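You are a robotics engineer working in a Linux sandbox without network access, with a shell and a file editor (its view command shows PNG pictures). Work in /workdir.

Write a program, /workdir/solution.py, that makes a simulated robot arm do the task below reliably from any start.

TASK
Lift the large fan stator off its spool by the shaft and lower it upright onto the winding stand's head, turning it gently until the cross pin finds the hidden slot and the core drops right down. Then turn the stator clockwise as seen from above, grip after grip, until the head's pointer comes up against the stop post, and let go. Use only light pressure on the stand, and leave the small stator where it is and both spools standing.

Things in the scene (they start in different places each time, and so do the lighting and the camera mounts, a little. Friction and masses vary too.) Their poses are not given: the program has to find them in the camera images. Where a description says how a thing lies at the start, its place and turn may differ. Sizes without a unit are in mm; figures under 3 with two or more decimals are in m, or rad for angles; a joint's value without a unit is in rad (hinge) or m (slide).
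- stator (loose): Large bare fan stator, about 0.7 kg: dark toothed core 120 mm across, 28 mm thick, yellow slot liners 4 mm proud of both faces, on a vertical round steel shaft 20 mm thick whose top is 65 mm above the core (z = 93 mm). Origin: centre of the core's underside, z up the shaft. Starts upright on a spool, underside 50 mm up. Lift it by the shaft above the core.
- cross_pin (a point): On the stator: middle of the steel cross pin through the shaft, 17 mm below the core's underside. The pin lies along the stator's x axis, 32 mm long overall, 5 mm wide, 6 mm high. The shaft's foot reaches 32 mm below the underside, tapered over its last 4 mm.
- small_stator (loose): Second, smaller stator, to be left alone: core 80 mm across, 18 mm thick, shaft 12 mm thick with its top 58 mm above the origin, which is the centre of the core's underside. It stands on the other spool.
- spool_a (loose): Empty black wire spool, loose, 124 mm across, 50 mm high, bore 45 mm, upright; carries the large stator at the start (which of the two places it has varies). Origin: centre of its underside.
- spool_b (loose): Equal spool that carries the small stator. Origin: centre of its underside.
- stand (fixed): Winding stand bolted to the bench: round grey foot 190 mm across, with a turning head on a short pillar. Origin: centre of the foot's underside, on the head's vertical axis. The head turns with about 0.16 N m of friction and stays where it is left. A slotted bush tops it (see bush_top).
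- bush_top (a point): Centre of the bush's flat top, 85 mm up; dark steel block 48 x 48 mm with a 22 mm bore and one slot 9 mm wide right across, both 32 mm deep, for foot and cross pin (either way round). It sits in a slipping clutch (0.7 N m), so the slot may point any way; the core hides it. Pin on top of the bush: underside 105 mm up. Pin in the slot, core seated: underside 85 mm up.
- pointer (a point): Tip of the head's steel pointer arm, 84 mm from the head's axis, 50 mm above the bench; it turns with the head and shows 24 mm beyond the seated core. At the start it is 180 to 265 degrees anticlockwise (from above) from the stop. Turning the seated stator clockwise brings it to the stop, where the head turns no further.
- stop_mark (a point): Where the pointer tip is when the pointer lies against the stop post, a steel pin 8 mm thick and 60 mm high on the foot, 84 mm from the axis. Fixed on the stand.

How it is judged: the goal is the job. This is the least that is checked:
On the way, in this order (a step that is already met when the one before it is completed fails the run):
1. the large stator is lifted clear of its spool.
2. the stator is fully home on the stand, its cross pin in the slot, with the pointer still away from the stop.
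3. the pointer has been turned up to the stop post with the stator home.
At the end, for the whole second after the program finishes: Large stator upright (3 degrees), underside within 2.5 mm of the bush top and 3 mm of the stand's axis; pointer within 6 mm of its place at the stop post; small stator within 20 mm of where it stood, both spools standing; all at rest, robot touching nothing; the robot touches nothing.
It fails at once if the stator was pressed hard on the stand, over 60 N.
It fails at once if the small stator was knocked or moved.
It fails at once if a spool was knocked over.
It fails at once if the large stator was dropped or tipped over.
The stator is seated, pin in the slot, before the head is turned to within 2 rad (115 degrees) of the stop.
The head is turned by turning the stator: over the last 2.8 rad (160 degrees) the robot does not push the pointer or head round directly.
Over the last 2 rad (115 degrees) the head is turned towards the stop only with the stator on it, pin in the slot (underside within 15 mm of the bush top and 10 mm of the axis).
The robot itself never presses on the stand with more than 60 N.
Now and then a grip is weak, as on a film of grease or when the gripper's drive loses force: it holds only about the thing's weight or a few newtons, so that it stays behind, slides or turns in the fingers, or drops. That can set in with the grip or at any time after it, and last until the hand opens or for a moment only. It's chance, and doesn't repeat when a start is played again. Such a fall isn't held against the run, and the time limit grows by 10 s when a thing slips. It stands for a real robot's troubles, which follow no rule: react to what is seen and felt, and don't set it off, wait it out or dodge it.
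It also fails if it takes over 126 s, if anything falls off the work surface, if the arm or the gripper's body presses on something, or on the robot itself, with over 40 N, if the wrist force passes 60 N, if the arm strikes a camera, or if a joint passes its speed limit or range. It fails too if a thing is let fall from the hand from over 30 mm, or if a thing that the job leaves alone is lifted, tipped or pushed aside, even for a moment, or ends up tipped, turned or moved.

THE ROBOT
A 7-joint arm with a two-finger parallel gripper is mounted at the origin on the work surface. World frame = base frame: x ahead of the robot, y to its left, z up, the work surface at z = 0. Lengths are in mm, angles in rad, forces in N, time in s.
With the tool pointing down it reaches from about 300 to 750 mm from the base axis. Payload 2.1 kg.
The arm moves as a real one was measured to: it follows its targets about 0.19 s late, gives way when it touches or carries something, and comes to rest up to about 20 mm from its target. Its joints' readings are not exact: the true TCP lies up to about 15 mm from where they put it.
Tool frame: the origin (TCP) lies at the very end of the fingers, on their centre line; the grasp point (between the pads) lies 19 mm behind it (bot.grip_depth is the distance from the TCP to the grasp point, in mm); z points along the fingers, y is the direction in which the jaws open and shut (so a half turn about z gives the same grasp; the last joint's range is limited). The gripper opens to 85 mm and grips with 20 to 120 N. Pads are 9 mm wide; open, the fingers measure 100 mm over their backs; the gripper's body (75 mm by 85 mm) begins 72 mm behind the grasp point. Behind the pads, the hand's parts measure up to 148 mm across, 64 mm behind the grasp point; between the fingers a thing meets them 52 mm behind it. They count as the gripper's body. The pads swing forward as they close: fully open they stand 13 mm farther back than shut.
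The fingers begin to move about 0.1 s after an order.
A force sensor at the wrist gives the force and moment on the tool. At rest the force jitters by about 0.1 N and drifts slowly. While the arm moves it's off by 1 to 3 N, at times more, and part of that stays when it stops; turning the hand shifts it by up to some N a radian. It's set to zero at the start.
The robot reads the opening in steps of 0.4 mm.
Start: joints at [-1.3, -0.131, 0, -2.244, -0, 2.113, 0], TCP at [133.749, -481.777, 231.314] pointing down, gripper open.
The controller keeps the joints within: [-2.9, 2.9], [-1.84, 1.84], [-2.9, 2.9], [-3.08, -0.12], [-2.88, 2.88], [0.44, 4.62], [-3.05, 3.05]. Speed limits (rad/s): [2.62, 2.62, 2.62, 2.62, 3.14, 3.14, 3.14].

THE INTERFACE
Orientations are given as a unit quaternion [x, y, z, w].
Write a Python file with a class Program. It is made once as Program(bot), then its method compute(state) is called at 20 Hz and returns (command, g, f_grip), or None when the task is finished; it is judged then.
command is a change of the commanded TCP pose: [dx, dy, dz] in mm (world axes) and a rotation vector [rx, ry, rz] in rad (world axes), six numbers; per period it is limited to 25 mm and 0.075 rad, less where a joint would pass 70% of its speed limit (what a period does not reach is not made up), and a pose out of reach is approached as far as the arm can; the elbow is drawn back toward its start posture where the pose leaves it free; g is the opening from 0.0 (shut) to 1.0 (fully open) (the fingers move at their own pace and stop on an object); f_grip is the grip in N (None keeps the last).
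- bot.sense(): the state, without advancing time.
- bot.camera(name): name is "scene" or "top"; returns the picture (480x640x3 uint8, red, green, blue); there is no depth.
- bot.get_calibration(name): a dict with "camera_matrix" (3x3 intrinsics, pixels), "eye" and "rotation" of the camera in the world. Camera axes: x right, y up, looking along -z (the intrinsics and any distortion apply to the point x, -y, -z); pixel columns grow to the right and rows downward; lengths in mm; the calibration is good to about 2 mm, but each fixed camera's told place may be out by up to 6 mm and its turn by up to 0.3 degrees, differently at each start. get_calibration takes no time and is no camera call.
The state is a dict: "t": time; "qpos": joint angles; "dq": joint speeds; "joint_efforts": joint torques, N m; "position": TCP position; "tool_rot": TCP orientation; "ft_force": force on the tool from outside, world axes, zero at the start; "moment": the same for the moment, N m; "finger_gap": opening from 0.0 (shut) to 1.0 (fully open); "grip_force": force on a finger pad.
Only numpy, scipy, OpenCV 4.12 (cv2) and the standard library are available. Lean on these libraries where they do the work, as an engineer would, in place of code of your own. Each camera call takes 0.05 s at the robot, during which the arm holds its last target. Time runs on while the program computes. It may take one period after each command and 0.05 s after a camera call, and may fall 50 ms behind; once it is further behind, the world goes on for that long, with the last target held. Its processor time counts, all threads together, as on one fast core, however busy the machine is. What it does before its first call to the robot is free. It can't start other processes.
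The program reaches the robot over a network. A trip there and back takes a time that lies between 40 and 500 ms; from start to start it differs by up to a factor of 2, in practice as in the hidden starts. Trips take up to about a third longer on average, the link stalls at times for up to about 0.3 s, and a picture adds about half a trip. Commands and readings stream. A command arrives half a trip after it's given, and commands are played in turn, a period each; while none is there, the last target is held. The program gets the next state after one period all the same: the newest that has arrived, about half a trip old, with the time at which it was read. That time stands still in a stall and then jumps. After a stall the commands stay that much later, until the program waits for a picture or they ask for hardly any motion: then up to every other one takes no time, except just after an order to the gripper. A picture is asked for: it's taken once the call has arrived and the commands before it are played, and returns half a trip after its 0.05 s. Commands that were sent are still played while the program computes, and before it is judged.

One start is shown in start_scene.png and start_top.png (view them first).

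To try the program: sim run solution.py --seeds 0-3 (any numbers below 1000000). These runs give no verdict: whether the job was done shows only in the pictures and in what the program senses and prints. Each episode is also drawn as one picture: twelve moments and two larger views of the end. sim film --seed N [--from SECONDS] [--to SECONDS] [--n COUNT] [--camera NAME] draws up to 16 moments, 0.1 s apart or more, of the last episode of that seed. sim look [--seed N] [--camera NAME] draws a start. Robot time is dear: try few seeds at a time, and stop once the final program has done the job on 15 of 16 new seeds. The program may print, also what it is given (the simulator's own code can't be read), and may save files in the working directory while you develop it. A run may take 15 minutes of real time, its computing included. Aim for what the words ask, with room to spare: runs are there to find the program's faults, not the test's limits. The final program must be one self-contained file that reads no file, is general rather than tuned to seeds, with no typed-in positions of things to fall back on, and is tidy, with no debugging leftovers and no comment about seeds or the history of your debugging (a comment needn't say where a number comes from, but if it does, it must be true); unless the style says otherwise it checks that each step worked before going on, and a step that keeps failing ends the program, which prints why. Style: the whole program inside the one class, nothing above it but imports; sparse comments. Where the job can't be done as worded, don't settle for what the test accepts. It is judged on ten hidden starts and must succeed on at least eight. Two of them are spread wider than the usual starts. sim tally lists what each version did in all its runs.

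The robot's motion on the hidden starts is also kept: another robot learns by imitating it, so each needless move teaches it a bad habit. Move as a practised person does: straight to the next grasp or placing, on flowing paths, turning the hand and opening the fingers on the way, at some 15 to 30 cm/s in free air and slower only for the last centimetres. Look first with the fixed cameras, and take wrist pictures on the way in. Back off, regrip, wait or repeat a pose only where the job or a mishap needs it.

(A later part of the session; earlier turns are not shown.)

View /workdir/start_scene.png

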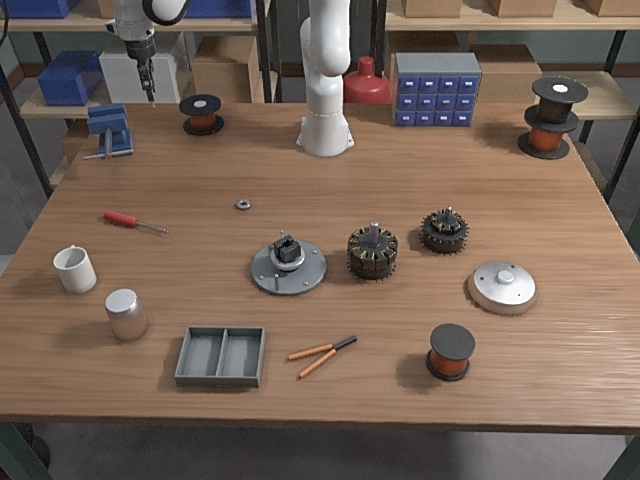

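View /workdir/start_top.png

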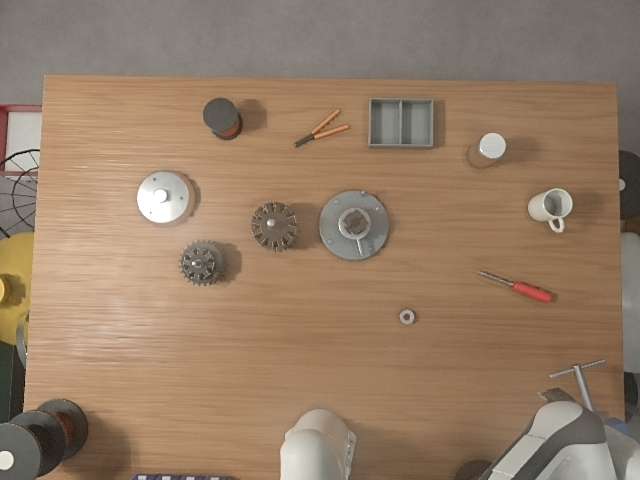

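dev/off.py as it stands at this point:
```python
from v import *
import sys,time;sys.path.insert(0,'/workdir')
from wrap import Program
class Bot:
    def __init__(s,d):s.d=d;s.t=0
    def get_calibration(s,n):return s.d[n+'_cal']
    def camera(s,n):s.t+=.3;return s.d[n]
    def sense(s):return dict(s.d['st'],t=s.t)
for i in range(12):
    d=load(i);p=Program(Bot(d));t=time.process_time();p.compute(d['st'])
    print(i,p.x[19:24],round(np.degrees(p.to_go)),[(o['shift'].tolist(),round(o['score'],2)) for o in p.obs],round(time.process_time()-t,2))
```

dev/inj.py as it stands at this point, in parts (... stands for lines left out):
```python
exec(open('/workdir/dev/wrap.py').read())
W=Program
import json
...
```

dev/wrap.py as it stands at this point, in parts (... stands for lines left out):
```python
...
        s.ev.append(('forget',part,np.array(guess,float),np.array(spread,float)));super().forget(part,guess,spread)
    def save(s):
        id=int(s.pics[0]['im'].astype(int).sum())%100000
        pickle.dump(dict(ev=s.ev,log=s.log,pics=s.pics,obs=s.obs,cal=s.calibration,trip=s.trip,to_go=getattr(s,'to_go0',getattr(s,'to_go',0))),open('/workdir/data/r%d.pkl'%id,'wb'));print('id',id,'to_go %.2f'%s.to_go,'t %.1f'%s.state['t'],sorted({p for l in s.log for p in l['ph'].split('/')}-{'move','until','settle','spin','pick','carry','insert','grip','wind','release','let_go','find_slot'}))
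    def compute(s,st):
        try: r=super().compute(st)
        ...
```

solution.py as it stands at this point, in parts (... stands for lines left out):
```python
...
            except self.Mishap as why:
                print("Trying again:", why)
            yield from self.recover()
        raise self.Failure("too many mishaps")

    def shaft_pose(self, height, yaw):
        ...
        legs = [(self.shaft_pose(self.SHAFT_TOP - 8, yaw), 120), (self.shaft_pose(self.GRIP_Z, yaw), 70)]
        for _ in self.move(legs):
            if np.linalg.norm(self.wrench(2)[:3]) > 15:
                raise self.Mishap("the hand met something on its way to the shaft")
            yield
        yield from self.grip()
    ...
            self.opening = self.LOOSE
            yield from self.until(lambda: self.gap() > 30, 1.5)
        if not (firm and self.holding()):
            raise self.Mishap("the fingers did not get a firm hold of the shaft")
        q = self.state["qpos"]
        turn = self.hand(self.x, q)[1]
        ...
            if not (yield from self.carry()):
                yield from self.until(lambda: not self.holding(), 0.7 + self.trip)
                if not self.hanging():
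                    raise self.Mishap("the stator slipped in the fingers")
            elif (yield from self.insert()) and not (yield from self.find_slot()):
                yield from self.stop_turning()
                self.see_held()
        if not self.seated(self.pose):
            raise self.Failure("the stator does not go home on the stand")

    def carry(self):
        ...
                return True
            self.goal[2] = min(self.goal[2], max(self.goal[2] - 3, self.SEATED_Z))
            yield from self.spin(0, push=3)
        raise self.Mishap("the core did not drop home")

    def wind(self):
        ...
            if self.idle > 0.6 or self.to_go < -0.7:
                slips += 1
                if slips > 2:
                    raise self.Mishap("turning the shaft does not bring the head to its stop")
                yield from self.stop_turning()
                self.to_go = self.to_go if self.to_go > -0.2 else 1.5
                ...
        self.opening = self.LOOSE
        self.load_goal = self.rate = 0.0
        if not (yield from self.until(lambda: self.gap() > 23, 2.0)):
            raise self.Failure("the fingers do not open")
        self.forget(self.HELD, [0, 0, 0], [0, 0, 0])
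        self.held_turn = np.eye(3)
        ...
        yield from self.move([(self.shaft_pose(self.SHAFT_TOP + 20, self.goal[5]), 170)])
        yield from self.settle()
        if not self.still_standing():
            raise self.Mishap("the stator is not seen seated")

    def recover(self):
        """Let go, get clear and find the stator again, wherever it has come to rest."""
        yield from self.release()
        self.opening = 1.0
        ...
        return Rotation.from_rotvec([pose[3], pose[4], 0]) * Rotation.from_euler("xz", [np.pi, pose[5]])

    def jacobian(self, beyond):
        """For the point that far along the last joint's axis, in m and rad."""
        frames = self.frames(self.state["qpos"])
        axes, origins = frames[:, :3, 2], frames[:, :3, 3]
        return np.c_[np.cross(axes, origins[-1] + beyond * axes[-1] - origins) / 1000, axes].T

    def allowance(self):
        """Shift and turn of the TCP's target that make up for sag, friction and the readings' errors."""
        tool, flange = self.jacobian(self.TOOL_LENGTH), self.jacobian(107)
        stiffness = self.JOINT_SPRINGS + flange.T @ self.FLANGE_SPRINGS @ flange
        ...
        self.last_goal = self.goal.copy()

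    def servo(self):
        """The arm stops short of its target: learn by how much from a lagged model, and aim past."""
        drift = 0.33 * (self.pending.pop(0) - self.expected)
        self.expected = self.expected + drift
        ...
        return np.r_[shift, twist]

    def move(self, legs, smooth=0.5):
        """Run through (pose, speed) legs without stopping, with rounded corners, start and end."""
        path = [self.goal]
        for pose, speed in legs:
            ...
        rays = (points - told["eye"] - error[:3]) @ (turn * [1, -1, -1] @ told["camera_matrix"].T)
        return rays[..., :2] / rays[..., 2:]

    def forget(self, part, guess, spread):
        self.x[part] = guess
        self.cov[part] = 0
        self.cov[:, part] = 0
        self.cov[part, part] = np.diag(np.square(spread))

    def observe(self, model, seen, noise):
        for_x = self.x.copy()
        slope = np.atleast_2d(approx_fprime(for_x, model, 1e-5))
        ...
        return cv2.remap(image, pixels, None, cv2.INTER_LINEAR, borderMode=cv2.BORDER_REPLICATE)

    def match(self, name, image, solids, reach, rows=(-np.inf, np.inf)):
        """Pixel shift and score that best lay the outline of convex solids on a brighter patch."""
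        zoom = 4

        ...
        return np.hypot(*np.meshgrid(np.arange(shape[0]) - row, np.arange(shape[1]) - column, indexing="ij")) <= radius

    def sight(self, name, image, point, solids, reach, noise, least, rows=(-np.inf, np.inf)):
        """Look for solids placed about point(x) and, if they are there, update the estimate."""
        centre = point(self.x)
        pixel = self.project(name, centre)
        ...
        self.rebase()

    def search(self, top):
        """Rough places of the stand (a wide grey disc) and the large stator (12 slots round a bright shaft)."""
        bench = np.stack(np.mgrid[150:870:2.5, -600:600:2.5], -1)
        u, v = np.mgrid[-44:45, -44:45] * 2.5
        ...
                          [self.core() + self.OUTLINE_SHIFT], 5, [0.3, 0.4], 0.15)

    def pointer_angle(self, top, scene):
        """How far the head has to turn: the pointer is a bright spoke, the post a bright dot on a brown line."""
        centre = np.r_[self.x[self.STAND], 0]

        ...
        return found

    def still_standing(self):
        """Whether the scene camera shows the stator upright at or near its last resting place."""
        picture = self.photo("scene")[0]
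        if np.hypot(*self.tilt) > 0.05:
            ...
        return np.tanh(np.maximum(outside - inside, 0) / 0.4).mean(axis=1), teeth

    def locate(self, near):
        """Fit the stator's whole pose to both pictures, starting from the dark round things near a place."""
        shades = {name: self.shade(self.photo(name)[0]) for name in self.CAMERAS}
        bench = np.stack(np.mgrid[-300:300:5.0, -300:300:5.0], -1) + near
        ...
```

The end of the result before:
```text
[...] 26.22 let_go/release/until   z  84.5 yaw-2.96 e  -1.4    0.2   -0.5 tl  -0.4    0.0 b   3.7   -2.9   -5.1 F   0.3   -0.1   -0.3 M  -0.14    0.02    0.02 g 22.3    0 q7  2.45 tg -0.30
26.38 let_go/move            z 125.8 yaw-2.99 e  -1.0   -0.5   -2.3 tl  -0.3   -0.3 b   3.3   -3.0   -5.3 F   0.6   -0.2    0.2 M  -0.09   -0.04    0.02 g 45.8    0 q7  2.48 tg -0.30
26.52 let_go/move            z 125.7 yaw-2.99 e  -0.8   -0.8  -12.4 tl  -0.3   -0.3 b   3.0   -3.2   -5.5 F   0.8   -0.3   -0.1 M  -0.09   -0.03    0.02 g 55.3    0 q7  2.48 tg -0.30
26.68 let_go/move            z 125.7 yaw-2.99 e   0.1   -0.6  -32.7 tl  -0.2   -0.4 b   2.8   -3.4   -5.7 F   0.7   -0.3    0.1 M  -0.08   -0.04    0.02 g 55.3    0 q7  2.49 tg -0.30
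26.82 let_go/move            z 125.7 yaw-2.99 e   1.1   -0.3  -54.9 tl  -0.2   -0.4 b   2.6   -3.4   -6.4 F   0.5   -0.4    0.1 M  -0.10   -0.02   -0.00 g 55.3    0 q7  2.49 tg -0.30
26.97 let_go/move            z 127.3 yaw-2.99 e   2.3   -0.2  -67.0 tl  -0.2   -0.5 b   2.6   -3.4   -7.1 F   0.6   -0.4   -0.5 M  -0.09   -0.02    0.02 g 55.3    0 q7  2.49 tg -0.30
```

```bash
cd /workdir; cat > solution.py <<'E'
import cv2
import numpy as np
from scipy import ndimage
from scipy.optimize import approx_fprime, differential_evolution
from scipy.spatial.transform import Rotation


class Program:
    """Puts the large stator on the winding stand and winds the head up to its stop.

    The steps are generators that yield once a period. A pose is [x, y, z, tilt about x, tilt about y, yaw]
    of the TCP or, while the shaft is gripped, of the stator's origin.
    """

    class Mishap(Exception):
        """Calls for letting go and looking again."""

    class Failure(Exception):
        """Ends the program."""

    DT = 0.05

    # Heights of the core's underside, then heights above it.
    SPOOL_Z, SEATED_Z, ON_PIN_Z, ON_TOP_Z, CARRY_Z = 50, 85, 105, 117, 160
    CORE_MIDDLE, GRIP_Z, SHAFT_TOP = 14, 40, 93

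    GRIP_FORCE, LOOSE = 80, 0.65
    PRESS = 6.5
    DRIVE_TORQUE, STOP_TORQUE = 0.11, 0.45
    WRIST_RANGE = 2.85

    # The arm: links as (a, d, sine of twist); springs and dry friction in SI units.
    LINKS = ((0, 333, 0), (0, 0, -1), (0, 316, 1), (82.5, 0, 1), (-82.5, 384, -1), (0, 0, 1), (88, 0, 1))
    TO_FLANGE, TO_TCP = 107, 298.43
    JOINT_SPRINGS = np.diag([40, 30, 50, 25, 35, 25, 10])
    FLANGE_SPRINGS = np.diag([400, 400, 400, 15, 15, 15])
    FRICTION = np.array([0.2, 0.6, 0.2, 0.7, 0.45, 0.65, 0.4])
    READING_ERROR = np.array([-4, 3, 10, -9, 16, -4, -1]) / 1000

    # Parts of the Kalman filter's state; HELD is the stator's origin in the tool frame.
    JOINTS, STAND, STATOR, HELD = slice(0, 7), slice(19, 21), slice(21, 24), slice(24, 27)
    CAMERAS = {"scene": slice(7, 13), "top": slice(13, 19)}

    # The core's dark outline shows this far off its true place in the scene picture.
    OUTLINE_SHIFT = (0, -1, 0)

    def __init__(self, bot):
        cv2.setNumThreads(1)
        self.bot = bot
        self.calibration = {name: bot.get_calibration(name) for name in self.CAMERAS}
        self.x = np.r_[self.READING_ERROR, np.zeros(20)]
        self.cov = np.diag(np.r_[[0.004] * 7, ([3] * 3 + [0.0024] * 3) * 2, [0] * 8] ** 2)
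        self.tilt = np.zeros(2)
        self.held_turn = np.eye(3)
        self.weight = 7.0
        self.to_go = self.idle = self.rate = 0.0
        self.states = []
        self.trip = 0.0
        self.opening = 1.0
        self.in_contact = False
        self.load = self.load_goal = 0.0
        self.bias = np.zeros(6)
        self.rubbing = np.zeros(7)
        self.sent = None
        self.steps = self.job()

    def compute(self, state):
        self.take(state)
        if self.sent is None:
            self.sent = np.array(state["position"]), Rotation.from_quat(state["tool_rot"])
        try:
            next(self.steps)
        except StopIteration:
            return None
        except self.Failure as why:
            print("Stopped:", why)
            return None
        return self.servo(), self.opening, self.GRIP_FORCE

    # ---- the job

    def job(self):
        self.survey()
        for attempt in range(5):
            if attempt:
                yield from self.recover()
            try:
                yield from self.pick()
                yield from self.seat()
                yield from self.wind()
                yield from self.let_go()
                return
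            except self.Mishap as why:
                print("Mishap:", why)
        raise self.Failure("too many mishaps")

    def pick(self):
        sight = self.calibration["scene"]["eye"] - self.x[self.STATOR]
        # With the jaws along the line of sight, the camera measures best what the narrow pads need.
        yaw = np.arctan2(sight[1], sight[0]) + np.pi / 2
        hover = self.on_shaft(self.SHAFT_TOP + 27, yaw)
        high = np.r_[hover[:2], max(hover[2], 170), hover[3:]]
        middle = (self.goal + high) / 2
        middle[:2] *= max(1, min(420, np.hypot(*high[:2])) / np.hypot(*middle[:2]))
        yield from self.move([(middle, 290), (high, 290), (hover, 150)], smooth=0.8)
        yield from self.settle()
        if np.linalg.norm((self.pose - hover)[:3]) > 35:
            raise self.Failure("the stator's shaft is out of reach")
        self.see_hand(*self.photo("scene"))
        self.rebase()
        self.opening = 0.75
        for _ in self.move([(self.on_shaft(self.SHAFT_TOP - 8, yaw), 120), (self.on_shaft(self.GRIP_Z, yaw), 70)]):
            if np.linalg.norm(self.wrench(2)[:3]) > 15:
                raise self.Mishap("the hand met something on its way to the shaft")
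            yield
        yield from self.grip()

    def grip(self):
        def lined_up():
            error = self.pose - self.goal
            return abs(self.to_turn(self.goal).apply([1, 0, 0]) @ error[:3]) < 1.3 and abs(error[5]) < 0.35

        yield from self.until(lined_up, 1.5)
        self.in_contact = True
        for _ in range(3):
            self.opening = 0.0
            firm = yield from self.until(lambda: self.state["grip_force"] > self.GRIP_FORCE / 2, 1.3 + self.trip)
            if firm or not self.holding():
                break
            self.opening = self.LOOSE
            yield from self.until(lambda: self.gap() > 30, 1.5)
        if not (firm and self.holding()):
            raise self.Mishap("the fingers did not get a firm hold of the shaft")
        q = self.state["qpos"]
        turn = self.hand(self.x, q)[1]
        # The flat pads square the shaft in one direction only.
        down = -self.axis(self.tilt) @ turn
        self.held_turn = Rotation.from_rotvec([0, np.arctan2(down[0], down[2]), 0]).as_matrix()
        self.forget(self.HELD, [0, 0, self.GRIP_Z], [3, 0.3, 50])
        self.observe(lambda x: turn.T @ (self.held(x, q)[0] - x[self.STATOR]), 0, [1.2, 2.5, 0.7])
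        self.rebase()
        self.idle = 0.0

    def seat(self):
        for _ in range(4):
            if self.seated(self.pose):
                return
            if not (yield from self.carry()):
                self.in_contact = True
                yield from self.until(lambda: not self.holding(), 0.7 + self.trip)
                if not self.hanging():
                    raise self.Mishap("the stator slipped in the fingers")
            elif (yield from self.insert()) and not (yield from self.find_slot()):
                yield from self.stop_turning()
                self.see_held()
        if not self.seated(self.pose):
            raise self.Failure("the stator does not go home on the stand")

    def carry(self):
        start = self.goal.copy()
        up = np.r_[start[:2], self.CARRY_Z, 0, 0, start[5]]
        hover = np.r_[self.x[self.STAND], self.CARRY_Z - 6, 0, 0, self.wound_back()]
        lifted = min(self.pose[2] + 20, self.CARRY_Z - 15)
        self.load_goal = self.weight
        for _ in self.move([(up, 130), (hover, 260)], smooth=0.6):
            self.in_contact = self.pose[2] < lifted
            if not (self.holding() if self.in_contact else self.hanging()):
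                return False
            yield
        self.in_contact = False
        yield from self.settle()
        if not self.hanging():
            return False
        self.load = self.load_goal = self.weight = np.clip(-self.wrench(5)[2], 5, 10)
        self.see_held()
        return True

    def insert(self):
        def on_axis(z):
            return np.r_[self.x[self.STAND], z, 0, 0, self.goal[5]]

        legs = [(on_axis(self.ON_TOP_Z + 23), 60), (on_axis(self.ON_TOP_Z + 6), 35), (on_axis(self.ON_PIN_Z), 30)]
        for _ in self.move(legs, smooth=0.4):
            self.in_contact = self.pose[2] < self.ON_TOP_Z + 3
            if self.pose[2] > self.ON_TOP_Z + 6 and not self.hanging():
                return False
            yield
        self.in_contact = True
        entered = yield from self.until(self.in_bore, 0.5 + self.trip)
        return entered or (yield from self.feel_for_bore())

    def feel_for_bore(self):
        centre = self.goal[:2].copy()
        for t in np.arange(0, 6, self.DT):
            if self.in_bore():
                self.goal[:2] = self.pose[:2]
                return True
            self.goal[:2] = centre + min(12 * t, 4 + 2.5 * t) * np.array([np.cos(4 * t), np.sin(4 * t)])
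            self.goal[2] += 0.1 * (self.wrench(3)[2] + self.weight - 4)
            yield
        return False

    def find_slot(self):
        self.load_goal = self.weight - self.PRESS
        start, to_go = self.goal[5], self.to_go
        while self.pose[2] > self.ON_PIN_Z - 5:
            if start - self.pose[5] > 3.5 or to_go - self.to_go > 0.35:
                return False
            yield from self.spin(0.8)
        for _ in range(70):
            if self.seated(self.pose):
                self.idle = 0.0
                return True
            self.goal[2] = min(self.goal[2], max(self.goal[2] - 3, self.SEATED_Z))
            yield from self.spin(0, press=self.PRESS + 4)
        raise self.Mishap("the core did not drop home")

    def wind(self):
        slips = 0
        while self.wrench(2)[5] < self.STOP_TORQUE:
            lead = self.pose[5] - self.goal[5]
            room = self.WRIST_RANGE + 0.07 - self.state["qpos"][6] - lead
            ahead = self.to_go - lead
            if self.idle > 0.6 or self.to_go < -0.7:
                slips += 1
                if slips > 2:
                    raise self.Mishap("turning the shaft does not bring the head to its stop")
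                yield from self.stop_turning()
                if self.to_go < -0.3:
                    self.to_go = 1.5
                yield from self.regrip(self.to_go + 0.7 - room)
            elif room < 0.02:
                yield from self.regrip(max(ahead + 0.5, 0.6))
            else:
                yield from self.spin(min(1.3, np.sqrt(5 * room), max(0.35, np.sqrt(3 * max(ahead - 0.05, 0)))))
        yield from self.stop_turning()

    def spin(self, rate, press=PRESS):
        """One period of turning clockwise, pressing lightly on the stand and giving way sideways."""
        self.rate += np.clip(rate - self.rate, -0.2, 0.15)
        self.goal[5] -= self.rate * self.DT
        force = self.wrench(3)[:3] + [0, 0, self.weight - press]
        self.goal[:3] += np.clip(0.1 * (force - np.clip(force, -1.5, 1.5)), -0.25, 0.5)
        before = self.pose[5]
        yield
        if self.seated(self.pose) and self.idle == 0 and before // 0.4 != self.pose[5] // 0.4:
            q = self.state["qpos"]
            self.observe(lambda x: self.held(x, q)[0] - np.r_[x[self.STAND], self.SEATED_Z], 0, 1.5)

    def stop_turning(self):
        while self.rate > 0.01:
            yield from self.spin(0)

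    def release(self):
        self.opening = self.LOOSE
        self.load = self.load_goal = self.rate = 0.0
        self.forget(self.HELD, [0, 0, 0], [0, 0, 0])
        self.held_turn = np.eye(3)
        self.rebase()
        self.in_contact = False
        for _ in range(3):
            yield

    def check_open(self):
        if not (yield from self.until(lambda: self.gap() > 30, 1.5)):
            raise self.Failure("the fingers do not open")

    def regrip(self, angle):
        yield from self.release()
        self.assume_seated()
        yaw = min(self.goal[5] + max(angle, 0), self.wound_back())
        yield from self.move([(self.on_shaft(self.GRIP_Z, yaw), 30)], smooth=0.3)
        yield from self.check_open()
        yield from self.grip()

    def let_go(self):
        yield from self.release()
        self.assume_seated()
        yield from self.move([(self.on_shaft(self.SHAFT_TOP + 20, self.goal[5]), 170)])
        yield from self.check_open()
        yield from self.settle()
        if not self.still_standing():
            raise self.Mishap("the stator is not seen seated")

    def recover(self):
        """Let go, get clear and find the stator again, wherever it has come to rest."""
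        yield from self.release()
        self.opening = 1.0
        yield from self.check_open()
        out = self.goal + np.r_[70 * (self.goal[2] < 135) * self.axis(self.goal[3:5]), 0, 0, 0]
        clear = np.r_[out[:2], max(out[2], 205), 0, 0, out[5]]
        yield from self.move([(out, 150), (clear, 200)])
        yield from self.settle()
        if self.still_standing():
            return
        bearing = max(np.arctan2(clear[1], clear[0]) - 0.85, -1.3)
        aside = np.r_[480 * np.cos(bearing), 480 * np.sin(bearing), 250, 0, 0, bearing + np.pi / 2]
        yield from self.move([(aside, 290)], smooth=0.8)
        yield from self.settle()
        self.locate(clear[:2])

    def on_shaft(self, height, yaw):
        return np.r_[self.x[self.STATOR] + height * self.axis(self.tilt), self.tilt, yaw]

    def wound_back(self):
        """The yaw over the stand that leaves the wrist its whole clockwise range."""
        x, y = self.x[self.STAND]
        return np.arctan2(y, x) + self.WRIST_RANGE

    def holding(self):
        return 13 < self.gap() < 24

    def hanging(self):
        return self.holding() and self.wrench(5)[2] < -2.3

    def in_bore(self):
        return self.pose[2] < self.ON_TOP_Z - 6

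    def seated(self, place):
        return np.linalg.norm(place[:2] - self.x[self.STAND]) < 10 and place[2] < self.SEATED_Z + 5

    # ---- sensing and motion

    def take(self, state):
        self.fresh = not self.states or state["t"] > self.state["t"]
        turned = state["qpos"][6] - self.state["qpos"][6] if self.states else 0
        self.state = state
        if self.fresh:
            self.states = self.states[-9:] + [state]
        self.pose = self.read_pose()
        # The head turns with the wrist only while its friction is felt.
        if abs(self.wrench(3)[5]) > self.DRIVE_TORQUE:
            self.to_go, self.idle = self.to_go - turned, 0.0
        else:
            self.idle += turned

    def gap(self):
        return 85 * self.state["finger_gap"]

    def wrench(self, count):
        return np.mean([np.r_[state["ft_force"], state["moment"]] for state in self.states[-count:]], axis=0)

    def read_pose(self):
        q = self.state["qpos"]
        return self.to_pose(*self.held(self.x, q), near=q[0] + q[2] - q[6])

    @staticmethod
    def to_pose(place, turn, near):
        lean = np.array([turn[1, 2], -turn[0, 2], 0])
        tilt = lean * np.arccos(np.clip(-turn[2, 2], -1, 1)) / max(np.linalg.norm(lean), 1e-9)
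        side = Rotation.from_rotvec(-tilt).apply(turn[:, 0])
        yaw = near + (np.arctan2(side[1], side[0]) - near + np.pi) % (2 * np.pi) - np.pi
        return np.r_[place, tilt[:2], yaw]

    @staticmethod
    def to_turn(pose):
        return Rotation.from_rotvec([*pose[3:5], 0]) * Rotation.from_euler("xz", [np.pi, pose[5]])

    @staticmethod
    def axis(tilt):
        return Rotation.from_rotvec([*tilt, 0]).apply([0, 0, 1])

    def jacobian(self, beyond):
        """For the point that far along the last joint's axis, in m and rad."""
        frames = self.frames(self.state["qpos"])
        axes, origins = frames[:, :3, 2], frames[:, :3, 3]
        return np.c_[np.cross(axes, origins[-1] + beyond * axes[-1] - origins) / 1000, axes].T

    def allowance(self):
        """Shift and turn of the TCP's target that make up for sag, friction and the readings' errors."""
        tool, flange = self.jacobian(self.TO_TCP), self.jacobian(self.TO_FLANGE)
        stiffness = self.JOINT_SPRINGS + flange.T @ self.FLANGE_SPRINGS @ flange
        give = np.linalg.solve(stiffness, self.load * tool[2] + self.FRICTION * self.rubbing)
        twist = tool @ (give - self.x[self.JOINTS])
        return 1000 * twist[:3], Rotation.from_rotvec(twist[3:])

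    def rebase(self):
        """Take on a changed estimate or a changed hold without moving the resting arm."""
        self.pose = self.read_pose()
        shift, twist = self.allowance()
        turn = (twist.inv() * self.sent[1]).as_matrix()
        place = self.sent[0] - shift + turn @ self.x[self.HELD]
        self.expected = self.to_pose(place, turn @ self.held_turn, self.pose[5])
        self.pending = [self.expected] * round((self.trip + 0.1) / self.DT)
        self.bias[:5] = (self.pose - self.expected)[:5]
        self.goal = self.expected + self.bias
        self.last_goal = self.goal.copy()

    def servo(self):
        """The arm stops short of its target: learn by how much from a lagged model, and aim past."""
        drift = 0.33 * (self.pending.pop(0) - self.expected)
        self.expected = self.expected + drift
        letting_go = self.opening > 0 and self.gap() < 28
        if self.fresh and not (self.in_contact or letting_go):
            speed = np.linalg.norm(drift[:3] * [1, 1, 0.4]) / self.DT
            gain = np.array([0.15, 0.15, 0.12, 0.08, 0.08, 0]) / (1 + (speed / 22) ** 4)
            self.bias += gain * (self.pose - self.expected - self.bias)
        limit = np.array([30, 30, 30, 0.08, 0.08, 0])
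        self.bias = np.clip(self.bias, -limit, limit)
        self.load += np.clip(self.load_goal - self.load, -1, 1)
        step = (self.goal - self.last_goal) * [0.001, 0.001, 0.001, 1, 1, 1]
        step = np.linalg.pinv(self.jacobian(self.TO_TCP + self.x[self.HELD][2])) @ step
        self.rubbing += (np.sign(step) - self.rubbing) * (1 - np.exp(-abs(step) / 0.003))
        self.last_goal = self.goal.copy()

        aim = self.goal - self.bias
        self.pending.append(aim)
        turn = self.to_turn(aim) * Rotation.from_matrix(self.held_turn.T)
        shift, twist = self.allowance()
        shift += aim[:3] - turn.apply(self.x[self.HELD]) - self.sent[0]
        twist = (twist * turn * self.sent[1].inv()).as_rotvec()
        shift /= max(1, np.linalg.norm(shift) / 24)
        twist /= max(1, np.linalg.norm(twist) / 0.074)
        self.sent = self.sent[0] + shift, Rotation.from_rotvec(twist) * self.sent[1]
        return np.r_[shift, twist]

    def move(self, legs, smooth=0.5):
        """Run through (pose, speed) legs without stopping, with rounded corners, start and end."""
        path = [self.goal]
        for pose, speed in legs:
            step = pose - path[-1]
            seconds = max(np.linalg.norm(step[:3]) / speed, np.linalg.norm(step[3:]) / 1.4)
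            path.extend(np.linspace(path[-1], pose, int(np.ceil(seconds / self.DT)) + 1)[1:])
        half = round(smooth / self.DT / 2)
        window = np.hanning(2 * half + 3)[1:-1]
        path = np.pad(path, ((half, half), (0, 0)), "edge")
        for pose in ndimage.convolve1d(path, window / window.sum(), axis=0, mode="nearest")[1:]:
            self.goal = pose
            yield

    def until(self, done, seconds):
        for _ in range(round(seconds / self.DT)):
            if done():
                return True
            yield
        return done()

    def settle(self):
        def at_rest():
            old, new = self.states[-3], self.states[-1]
            speed = np.linalg.norm(new["position"] - old["position"]) / (new["t"] - old["t"])
            return speed < 20 and np.linalg.norm((self.pending[-1] - self.expected)[:3]) < 8

        yield from self.until(at_rest, 1.5)

    # ---- estimation

    def frames(self, q):
        frames = [np.eye(4)]
        for (a, d, twist), c, s in zip(self.LINKS, np.cos(q), np.sin(q)):
            flat = 1 - abs(twist)
            frames.append(frames[-1] @ np.array([[c, -s, 0, a], [s * flat, c * flat, -twist, -d * twist],
                                                 [s * twist, c * twist, flat, d * flat], [0, 0, 0, 1]]))
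        return np.array(frames[1:])

    def hand(self, x, q):
        frame = self.frames(q + x[self.JOINTS])[-1]
        return frame[:3, 3] + self.TO_TCP * frame[:3, 2], frame[:3, :3]

    def held(self, x, q):
        place, turn = self.hand(x, q)
        return place + turn @ x[self.HELD], turn @ self.held_turn

    def project(self, name, points, x=None):
        error = (self.x if x is None else x)[self.CAMERAS[name]]
        told = self.calibration[name]
        turn = (Rotation.from_rotvec(error[3:]) * Rotation.from_quat(told["rotation"])).as_matrix()
        rays = (points - told["eye"] - error[:3]) @ (turn * [1, -1, -1] @ np.transpose(told["camera_matrix"]))
        return rays[..., :2] / rays[..., 2:]

    def forget(self, part, guess, spread):
        self.x[part] = guess
        self.cov[part] = 0
        self.cov[:, part] = 0
        self.cov[part, part] = np.diag(np.square(spread))

    def observe(self, model, seen, noise, gate=np.inf):
        slope = approx_fprime(self.x.copy(), model, 1e-5)
        surprise = seen - model(self.x)
        spread = slope @ self.cov @ slope.T + np.eye(len(slope)) * np.square(noise)
        if surprise @ np.linalg.solve(spread, surprise) > gate ** 2:
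            return False
        gain = np.linalg.solve(spread, slope @ self.cov).T
        self.x += gain @ surprise
        self.cov -= gain @ spread @ gain.T
        return True

    def assume_seated(self):
        self.tilt = np.zeros(2)
        self.forget(self.STATOR, [*self.x[self.STAND], self.SEATED_Z], [100] * 3)
        self.observe(lambda x: x[self.STATOR] - np.r_[x[self.STAND], self.SEATED_Z], 0, 0.5)

    # ---- vision

    def photo(self, name):
        """The picture, and the joint angles when it was taken."""
        picture = self.bot.camera(name).astype(np.float32)
        self.take(self.bot.sense())
        return picture, self.state["qpos"] - self.state["dq"] * self.trip / 2

    @staticmethod
    def greyness(picture):
        return 500 * (picture[..., 2] - picture[..., 0]) / (picture.sum(axis=2) + 20)

    @staticmethod
    def shade(picture):
        return cv2.GaussianBlur(np.log(picture[..., 0] + 20), (0, 0), 0.7)

    @staticmethod
    def ring(radius, z, count=40):
        angle = np.arange(count) * 2 * np.pi / count
        return np.c_[radius * np.cos(angle), radius * np.sin(angle), np.full(count, float(z))]

    def core(self):
        return np.r_[self.ring(59.6, -self.CORE_MIDDLE), self.ring(59.6, self.CORE_MIDDLE)]

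    def sample(self, name, image, points):
        pixels = self.project(name, points).astype(np.float32)
        return cv2.remap(image, pixels, None, cv2.INTER_LINEAR, borderMode=cv2.BORDER_REPLICATE)

    def level(self, image, bench, z):
        return self.sample("top", image, np.dstack([bench, np.full(bench.shape[:2], z)]))

    def match(self, name, image, solids, reach, rows=(-np.inf, np.inf)):
        """Pixel shift and score that best lay the outline of convex solids on a brighter patch."""
        zoom = 4

        def edges(patch):
            patch = cv2.GaussianBlur(patch, (0, 0), 1.5)
            return cv2.merge([cv2.Sobel(patch, cv2.CV_32F, *way, scale=zoom / 8) for way in ((1, 0), (0, 1))])

        corners = [self.project(name, solid) for solid in solids]
        low = np.floor(np.vstack(corners).min(0)).astype(int) - 2
        size = np.ceil(np.vstack(corners).max(0)).astype(int) + 3 - low
        mask = np.zeros(size[::-1] * zoom, np.float32)
        for points in corners:
            hull = cv2.convexHull(np.round(((points - low + 0.5) * zoom - 0.5) * 16).astype(np.int32))
            cv2.fillConvexPoly(mask, hull, 1, cv2.LINE_8, 4)
        outline = edges(mask)
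        row = low[1] + np.arange(len(mask)) / zoom
        outline[(row < rows[0]) | (row > rows[1])] = 0
        patch = cv2.getRectSubPix(image, tuple(size + 2 * reach), tuple(low + (size - 1) / 2))
        found = edges(cv2.resize(patch, None, fx=zoom, fy=zoom, interpolation=cv2.INTER_CUBIC))
        found /= np.linalg.norm(found, axis=2, keepdims=True) + 20
        score = cv2.matchTemplate(found, outline, cv2.TM_CCORR)
        _, best, _, at = cv2.minMaxLoc(score)
        if best <= 0:
            return np.zeros(2), 0.0
        peak = np.maximum(score - 0.9 * best, 0) * cv2.circle(np.zeros_like(score), at, zoom, 1, -1)
        return np.array(ndimage.center_of_mass(peak))[::-1] / zoom - reach, best / np.linalg.norm(outline, axis=2).sum()

    def sight(self, name, image, point, solids, reach, noise, rows=(-np.inf, np.inf)):
        """Look for solids placed about point(x) and, if they are there, update the estimate."""
        centre = point(self.x)
        pixel = self.project(name, centre)
        shift, score = self.match(name, image, [centre + solid for solid in solids], reach, pixel[1] + np.array(rows))
        return score > 0.2 and self.observe(lambda x: self.project(name, point(x), x), pixel + shift, noise, gate=4.5)

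    def survey(self):
        start = self.state["t"]
        top = self.photo("top")[0]
        between = self.state["t"]
        scene = self.photo("scene")[0]
        self.trip = np.clip(min(between - start - 0.05, (self.state["t"] - between - 0.05) / 1.5), 0.04, 0.6)
        stand, self.spool = self.search(top)
        self.forget(self.STAND, stand, [30, 30])
        self.forget(self.STATOR, [*self.spool, self.SPOOL_Z], [30, 30, 0.3])
        if not self.see_stand("top", top):
            raise self.Failure("the stand is not found")
        if not (self.see_shaft(top) and self.shows_slots("top", top)):
            raise self.Failure("the large stator is not found")
        self.see_stand("scene", scene)
        self.see_core(scene, 5)
        self.to_go = self.pointer_angle(top, scene)
        self.rebase()

    def search(self, top):
        """Rough places of the stand (a wide grey disc) and the large stator (12 slots round a bright shaft)."""
        bench = np.stack(np.mgrid[100:900:2.5, -650:650:2.5], -1)
        u, v = np.mgrid[-44:45, -44:45] * 2.5
        radius, angle = np.hypot(u, v), np.arctan2(v, u)

        def band(inner, outer):
            inside = (radius >= inner) & (radius < outer)
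            return inside / inside.sum()

        def best(score):
            distance = np.linalg.norm(bench, axis=2)
            return bench[np.unravel_index(np.argmax(score * (distance > 250) * (distance < 800)), score.shape)]

        grey = self.level(self.greyness(top), bench, 11)
        grey = (grey > 0.4 * np.median(grey)).astype(np.float32)
        light = np.log(top.sum(axis=2) + 20)
        slots, shaft = (self.level(light, bench, self.SPOOL_Z + z) for z in (30, self.SHAFT_TOP))
        teeth = sum(np.hypot(*(cv2.filter2D(slots, -1, band(38, 54) * wave(n * angle)) for wave in (np.cos, np.sin)))
                    for n in (12, 24))
        return (best(cv2.filter2D(grey, -1, band(50, 92) - 0.6 * band(99, 110))),
                best(teeth * cv2.filter2D(shaft, -1, band(0, 8) - band(13, 20))))

    def pointer_angle(self, top, scene):
        """How far the head has to turn: the pointer is a bright spoke, the post a bright dot on a brown line."""
        centre = np.r_[self.x[self.STAND], 0]

        def ridge(name, image, rings):
            values = self.sample(name, image, centre + np.array([self.ring(r, z, 360) for r, z in rings]))
            values = (values - ndimage.median_filter(values, (1, 21), mode="wrap")).mean(axis=0)
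            values = ndimage.gaussian_filter1d(values, 1.5, mode="wrap")
            return np.clip(values / values.std(), -1, 6)

        pointer = ridge("top", top[..., 2], [(r, 42) for r in range(50, 80, 3)])
        post = ridge("top", top[..., 2], [(r, 60) for r in (82, 84, 86)])
        post += ridge("scene", scene[..., 2], [(84, z) for z in (58, 60)])
        post += ridge("scene", -self.greyness(scene), [(84, z) for z in range(15, 55, 4)])
        return np.radians(max(range(175, 280), key=lambda apart: np.max(post + np.roll(pointer, -apart))))

    def see_stand(self, name, picture):
        return self.sight(name, self.greyness(picture), lambda x: np.r_[x[self.STAND], 6.5],
                          [self.ring(95.5, 0)], 14, 0.25)

    def see_shaft(self, top):
        return self.sight("top", top[..., 2].copy(), lambda x: x[self.STATOR] + [0, 0, self.SHAFT_TOP],
                          [self.ring(9, 0)], 5, 0.5)

    def see_core(self, scene, reach):
        return self.sight("scene", -scene[..., 0], lambda x: x[self.STATOR] + [0, 0, self.CORE_MIDDLE],
                          [self.core() + self.OUTLINE_SHIFT], reach, [0.3, 0.4])

    def hand_solids(self):
        """The gripper in the tool frame: a collar, and rounded bars as (end, end, radius, half width)."""
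        inward = (self.gap() - 85) / 2
        finger = np.array([inward, np.sqrt(57.5 ** 2 - (37 + inward) ** 2) - 44])
        knuckle = (63 + 0.2 * inward, -128 - 0.55 * inward)
        bars = [((0, -140), (8, -111), 11, 18), ((25, -136), (26, -126), 6, 11), ((31, -125), knuckle, 4, 8),
                (knuckle, finger + (67, -83), 5, 11), ((10, -117), finger + (46, -85), 5, 16),
                (finger + (64, -85), finger + (47, -78), 5, 11), (finger + (49, -72), finger + (51, -42), 3, 7.5),
                (finger + (45, -60), finger + (45, -15), 2, 3)]
        solids = [np.r_[self.ring(36, -200), self.ring(36, -147)]]
        for a, b, radius, half_width in bars:
            end = self.ring(radius, 0, 8)[:, [2, 0, 1]]
            solid = np.vstack([end + [side, *joint] for joint in (a, b) for side in (-half_width, half_width)])
            solids += [solid, solid * [1, -1, 1]]
        return solids

    def see_hand(self, scene, q):
        def point(x):
            place, turn = self.hand(x, q)
            return place - 80 * turn[:, 2]

        turn = self.hand(self.x, q)[1]
        solids = [(solid + [0, 0, 80]) @ turn.T for solid in self.hand_solids()]
        # Shut fingers lie over the dark core in the picture and are left out.
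        noise, lowest_row = ([0.35, 0.5], 50) if self.opening else ([0.5, 1.0], 12)
        return self.sight("scene", -scene[..., 0], point, solids, 12, noise, (-22, lowest_row))

    def see_held(self):
        def point(x):
            place, turn = self.held(x, q)
            return place - self.CORE_MIDDLE * turn[:, 2]

        scene, q = self.photo("scene")
        self.see_hand(scene, q)
        core = self.core() @ self.held(self.x, q)[1].T + self.OUTLINE_SHIFT
        slide = abs(self.match("scene", -scene[..., 0], [point(self.x) + core], 18)[0][1])
        if slide > 2.2:
            # The shaft has slid along the pads.
            self.cov[self.HELD, self.HELD] += np.diag([0, 0, 50 ** 2])
        self.sight("scene", -scene[..., 0], point, [core], 6 + int(slide), [0.3, 0.4])
        self.rebase()

    def still_standing(self):
        """Whether the scene camera shows the stator upright at or near its last resting place."""
        if self.tilt.any():
            return False
        scene = self.photo("scene")[0]
        self.cov[self.STATOR, self.STATOR] += np.diag([4 ** 2, 4 ** 2, 0])
        return self.shows_slots("scene", scene) and self.see_core(scene, 4)

    def shows_slots(self, name, picture):
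        offsets = np.mgrid[-9:10:3, -9:10:3].reshape(2, -1).T
        middles = self.x[self.STATOR] + np.c_[offsets, np.full(len(offsets), self.CORE_MIDDLE)]
        return self.likeness(name, self.shade(picture), np.c_[middles, 0 * offsets])[1].max() > 0.022

    def likeness(self, name, shade, guesses):
        """For rows of [core's middle, tilt]: how well a dark outline, and twelve slots, show there."""
        middle = guesses[:, None, :3]
        turn = Rotation.from_rotvec(np.c_[guesses[:, 3:], np.zeros(len(guesses))]).as_matrix()
        spokes, axis = self.ring(1, 0, 72) @ turn.transpose(0, 2, 1), turn[:, None, :, 2]
        view = self.calibration[name]["eye"] - middle
        face = self.CORE_MIDDLE * axis * np.sign(np.sum(axis * view, axis=2, keepdims=True))
        rim = 60 * spokes - face * np.sign(np.sum(spokes * view, axis=2, keepdims=True))
        inside, outside = (self.sample(name, shade, middle + scale * rim) for scale in (0.955, 1.045))
        slots = np.mean([self.sample(name, shade, middle + face + r * spokes) for r in (40, 45, 50)], axis=0)
        waves = abs(np.fft.rfft(slots, axis=1)) / 72
        teeth = np.hypot(waves[:, 12], waves[:, 24]) - waves[:, [9, 10, 14, 15]].mean(axis=1)
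        return np.tanh(np.maximum(outside - inside, 0) / 0.4).mean(axis=1), teeth

    def locate(self, near):
        """Fit the stator's whole pose to both pictures, starting from the dark round things near a place."""
        pictures = {name: self.photo(name)[0] for name in self.CAMERAS}
        shades = {name: self.shade(picture) for name, picture in pictures.items()}
        bench = np.stack(np.mgrid[-300:300:5.0, -300:300:5.0], -1) + near
        dark = -self.level(shades["top"], bench, 60)
        blobs = ndimage.gaussian_filter(dark, 5) - ndimage.gaussian_filter(dark, 12)
        peaks = blobs == ndimage.maximum_filter(blobs, 15)

        def misfit(guesses):
            outline, teeth = zip(*(self.likeness(name, shade, guesses.T) for name, shade in shades.items()))
            return -np.sum(outline, axis=0) - 3 * np.sqrt(np.maximum(teeth, 0)).sum(axis=0)

        fits = [differential_evolution(misfit, [(x - 25, x + 25), (y - 25, y + 25), (25, 135), (-1, 1), (-1, 1)],
                                       popsize=14, maxiter=70, tol=0.002, seed=0, polish=False,
                                       vectorized=True, updating="deferred")
                for x, y in bench[peaks][np.argsort(-blobs[peaks])[:5]]]
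        fit = min(fits, key=lambda fit: fit.fun)
        lean = np.hypot(*fit.x[3:])
        if fit.fun > -2:
            raise self.Failure("the stator is not found again")
        # Shaft up, it leans some 30 degrees on the bench; shaft down, over 50.
        if lean > 0.8:
            raise self.Failure("the stator lies on its side or upside down, where its shaft cannot be gripped")
        self.tilt = fit.x[3:] * (lean > 0.04)
        self.forget(self.STATOR, fit.x[:3] - self.CORE_MIDDLE * self.axis(self.tilt), [1.5] * 3)
        if self.seated(self.x[self.STATOR]):
            self.assume_seated()
        elif lean < 0.3 and np.linalg.norm(fit.x[:2] - self.spool) < 30:
            self.tilt = np.zeros(2)
            self.forget(self.STATOR, [*fit.x[:2], self.SPOOL_Z], [8, 8, 0.3])
            self.see_shaft(pictures["top"])
            self.see_core(pictures["scene"], 4)
E
python3 - <<'E'
w=open('/workdir/dev/wrap.py').read()
i=w.index("    def observe");j=w.index("    def forget")
w=w[:i]+"""    def observe(s,model,seen,noise,gate=np.inf):
        H=np.atleast_2d(_ns['approx_fprime'](s.x.copy(),model,1e-5));e=('obs',H,np.atleast_1d(seen-model(s.x))+H@s.x,np.square(noise)*np.ones(len(H)),s.phase());ok=super().observe(model,seen,noise,gate)
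        if ok:s.ev.append(e)
        else:print('gated',s.phase(),seen-model(s.x))
        return ok
"""+w[j:]
w=w.replace("'find_slot'})","'find_slot','seat','stop_turning','check_open'})")
open('/workdir/dev/wrap.py','w').write(w)
E
cd dev; python3 off.py | sed 's/np.float32//g;s/\(\.[0-9][0-9]\)[0-9]*/\1/g'; cd ..
echo '{"78100":["carry",1.7,0.6,30],"31556":["find_slot",0.3,99,22.5],"56644":["wind",1.2,99,22.5]}' > dev/plan.json
sim run dev/inj.py --seeds 4,7,3
```

```text
0 [ 444.31 -247.57  449.07  385.25   50.04] 251 [([0.25, 0.42], (0.58)), ([0.10, 0.15], (0.74)), ([0.95, -4.70], (0.47)), ([0.04, -1.29], (0.35))] 0.42
1 [ 534.97 -183.61  563.48  278.88   50.05] 211 [([-0.00, -0.22], (0.55)), ([-0.60, -0.37], (0.7)), ([-3.29, 3.00], (0.5)), ([0.35, -1.10], (0.31))] 0.41
2 [ 573.43 -213.5   504.51  211.32   50.03] 235 [([0.87, 0.24], (0.59)), ([0.23, -0.33], (0.69)), ([3.26, -1.74], (0.53)), ([-1.05, -0.55], (0.38))] 0.45
3 [ 452.94 -201.74  611.88   77.83   50.  ] 193 [([0.34, -0.48], (0.54)), ([-0.12, -0.04], (0.7)), ([1.42, 0.30], (0.49)), ([-0.97, 0.03], (0.29))] 0.6
4 [ 541.86 -220.22  443.93  176.35   50.06] 236 [([-0.22, -0.30], (0.54)), ([-0.35, 0.18], (0.71)), ([-0.50, -1.18], (0.49)), ([0.89, -1.26], (0.39))] 0.37
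5 [ 501.29 -268.77  537.    245.05   50.04] 191 [([0.46, 0.13], (0.54)), ([-0.29, 0.26], (0.68)), ([-2.03, -0.46], (0.49)), ([1.15, -1.08], (0.38))] 0.34
6 [ 531.34 -224.23  554.92  168.53   49.98] 267 [([0.80, -0.18], (0.55)), ([-0.26, -0.52], (0.67)), ([0.29, 0.95], (0.5)), ([-0.03, 0.34], (0.34))] 0.37
7 [ 533.17 -202.95  534.44   88.16   49.98] 210 [([0.21, -0.17], (0.56)), ([-0.11, -0.44], (0.7)), ([2.49, -2.18], (0.47)), ([0.38, 0.33], (0.35))] 0.43
8 [ 466.95 -102.16  622.57   16.4    49.99] 257 [([0.03, 0.10], (0.55)), ([-0.21, -0.17], (0.72)), ([0.26, 1.99], (0.4)), ([0.26, 0.08], (0.36))] 0.45
9 [ 517.74 -283.67  574.55   88.39   50.05] 244 [([0.16, -0.18], (0.55)), ([0.07, -0.30], (0.72)), ([1.75, -2.08], (0.49)), ([-0.23, -0.90], (0.4))] 0.45
10 [ 513.05 -149.77  649.67   67.64   50.01] 228 [([-0.01, 0.17], (0.53)), ([0.19, -0.57], (0.66)), ([2.21, 0.93], (0.46)), ([0.42, -0.12], (0.32))] 0.47
11 [ 494.83 -141.75  544.04  296.61   50.02] 198 [([0.02, 0.21], (0.6)), ([-0.31, -0.66], (0.75)), ([-1.45, 0.25], (0.53)), ([-0.09, -0.36], (0.41))] 0.45
seed 4: ran (37.24 s, 1.1 s of it while the program computed)
  peaks (forces smoothed over 0.04 s; joint_speed as a share of its limit): {'wrist_N': 13.53, 'joint_speed': 0.45}
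  printed:
    plan ['carry', 1.7, 0.6, 30]
    Mishap: the stator slipped in the fingers
    id 78100 to_go -0.10 t 35.8 ['recover']
seed 7: ran (53.97 s, 0.97 s of it while the program computed)
  peaks (forces smoothed over 0.04 s; joint_speed as a share of its limit): {'wrist_N': 13.42, 'joint_speed': 0.51}
  printed:
    plan ['find_slot', 0.3, 99, 22.5]
    Mishap: the stator slipped in the fingers
    Mishap: the stator slipped in the fingers
    id 31556 to_go -0.43 t 52.6 ['recover']
seed 3: ran (27.95 s, 0.42 s of it while the program computed)
  peaks (forces smoothed over 0.04 s; joint_speed as a share of its limit): {'wrist_N': 15.05, 'joint_speed': 0.43}
  printed:
    plan ['wind', 1.2, 99, 22.5]
    id 56644 to_go -0.23 t 26.5 ['regrip']
seed 3 drawn, picture: /workdir/pics/film_32_3.png
seed 4 drawn, picture: /workdir/pics/film_32_4.png
seed 7 drawn, picture: /workdir/pics/film_32_7.png
3 run
```

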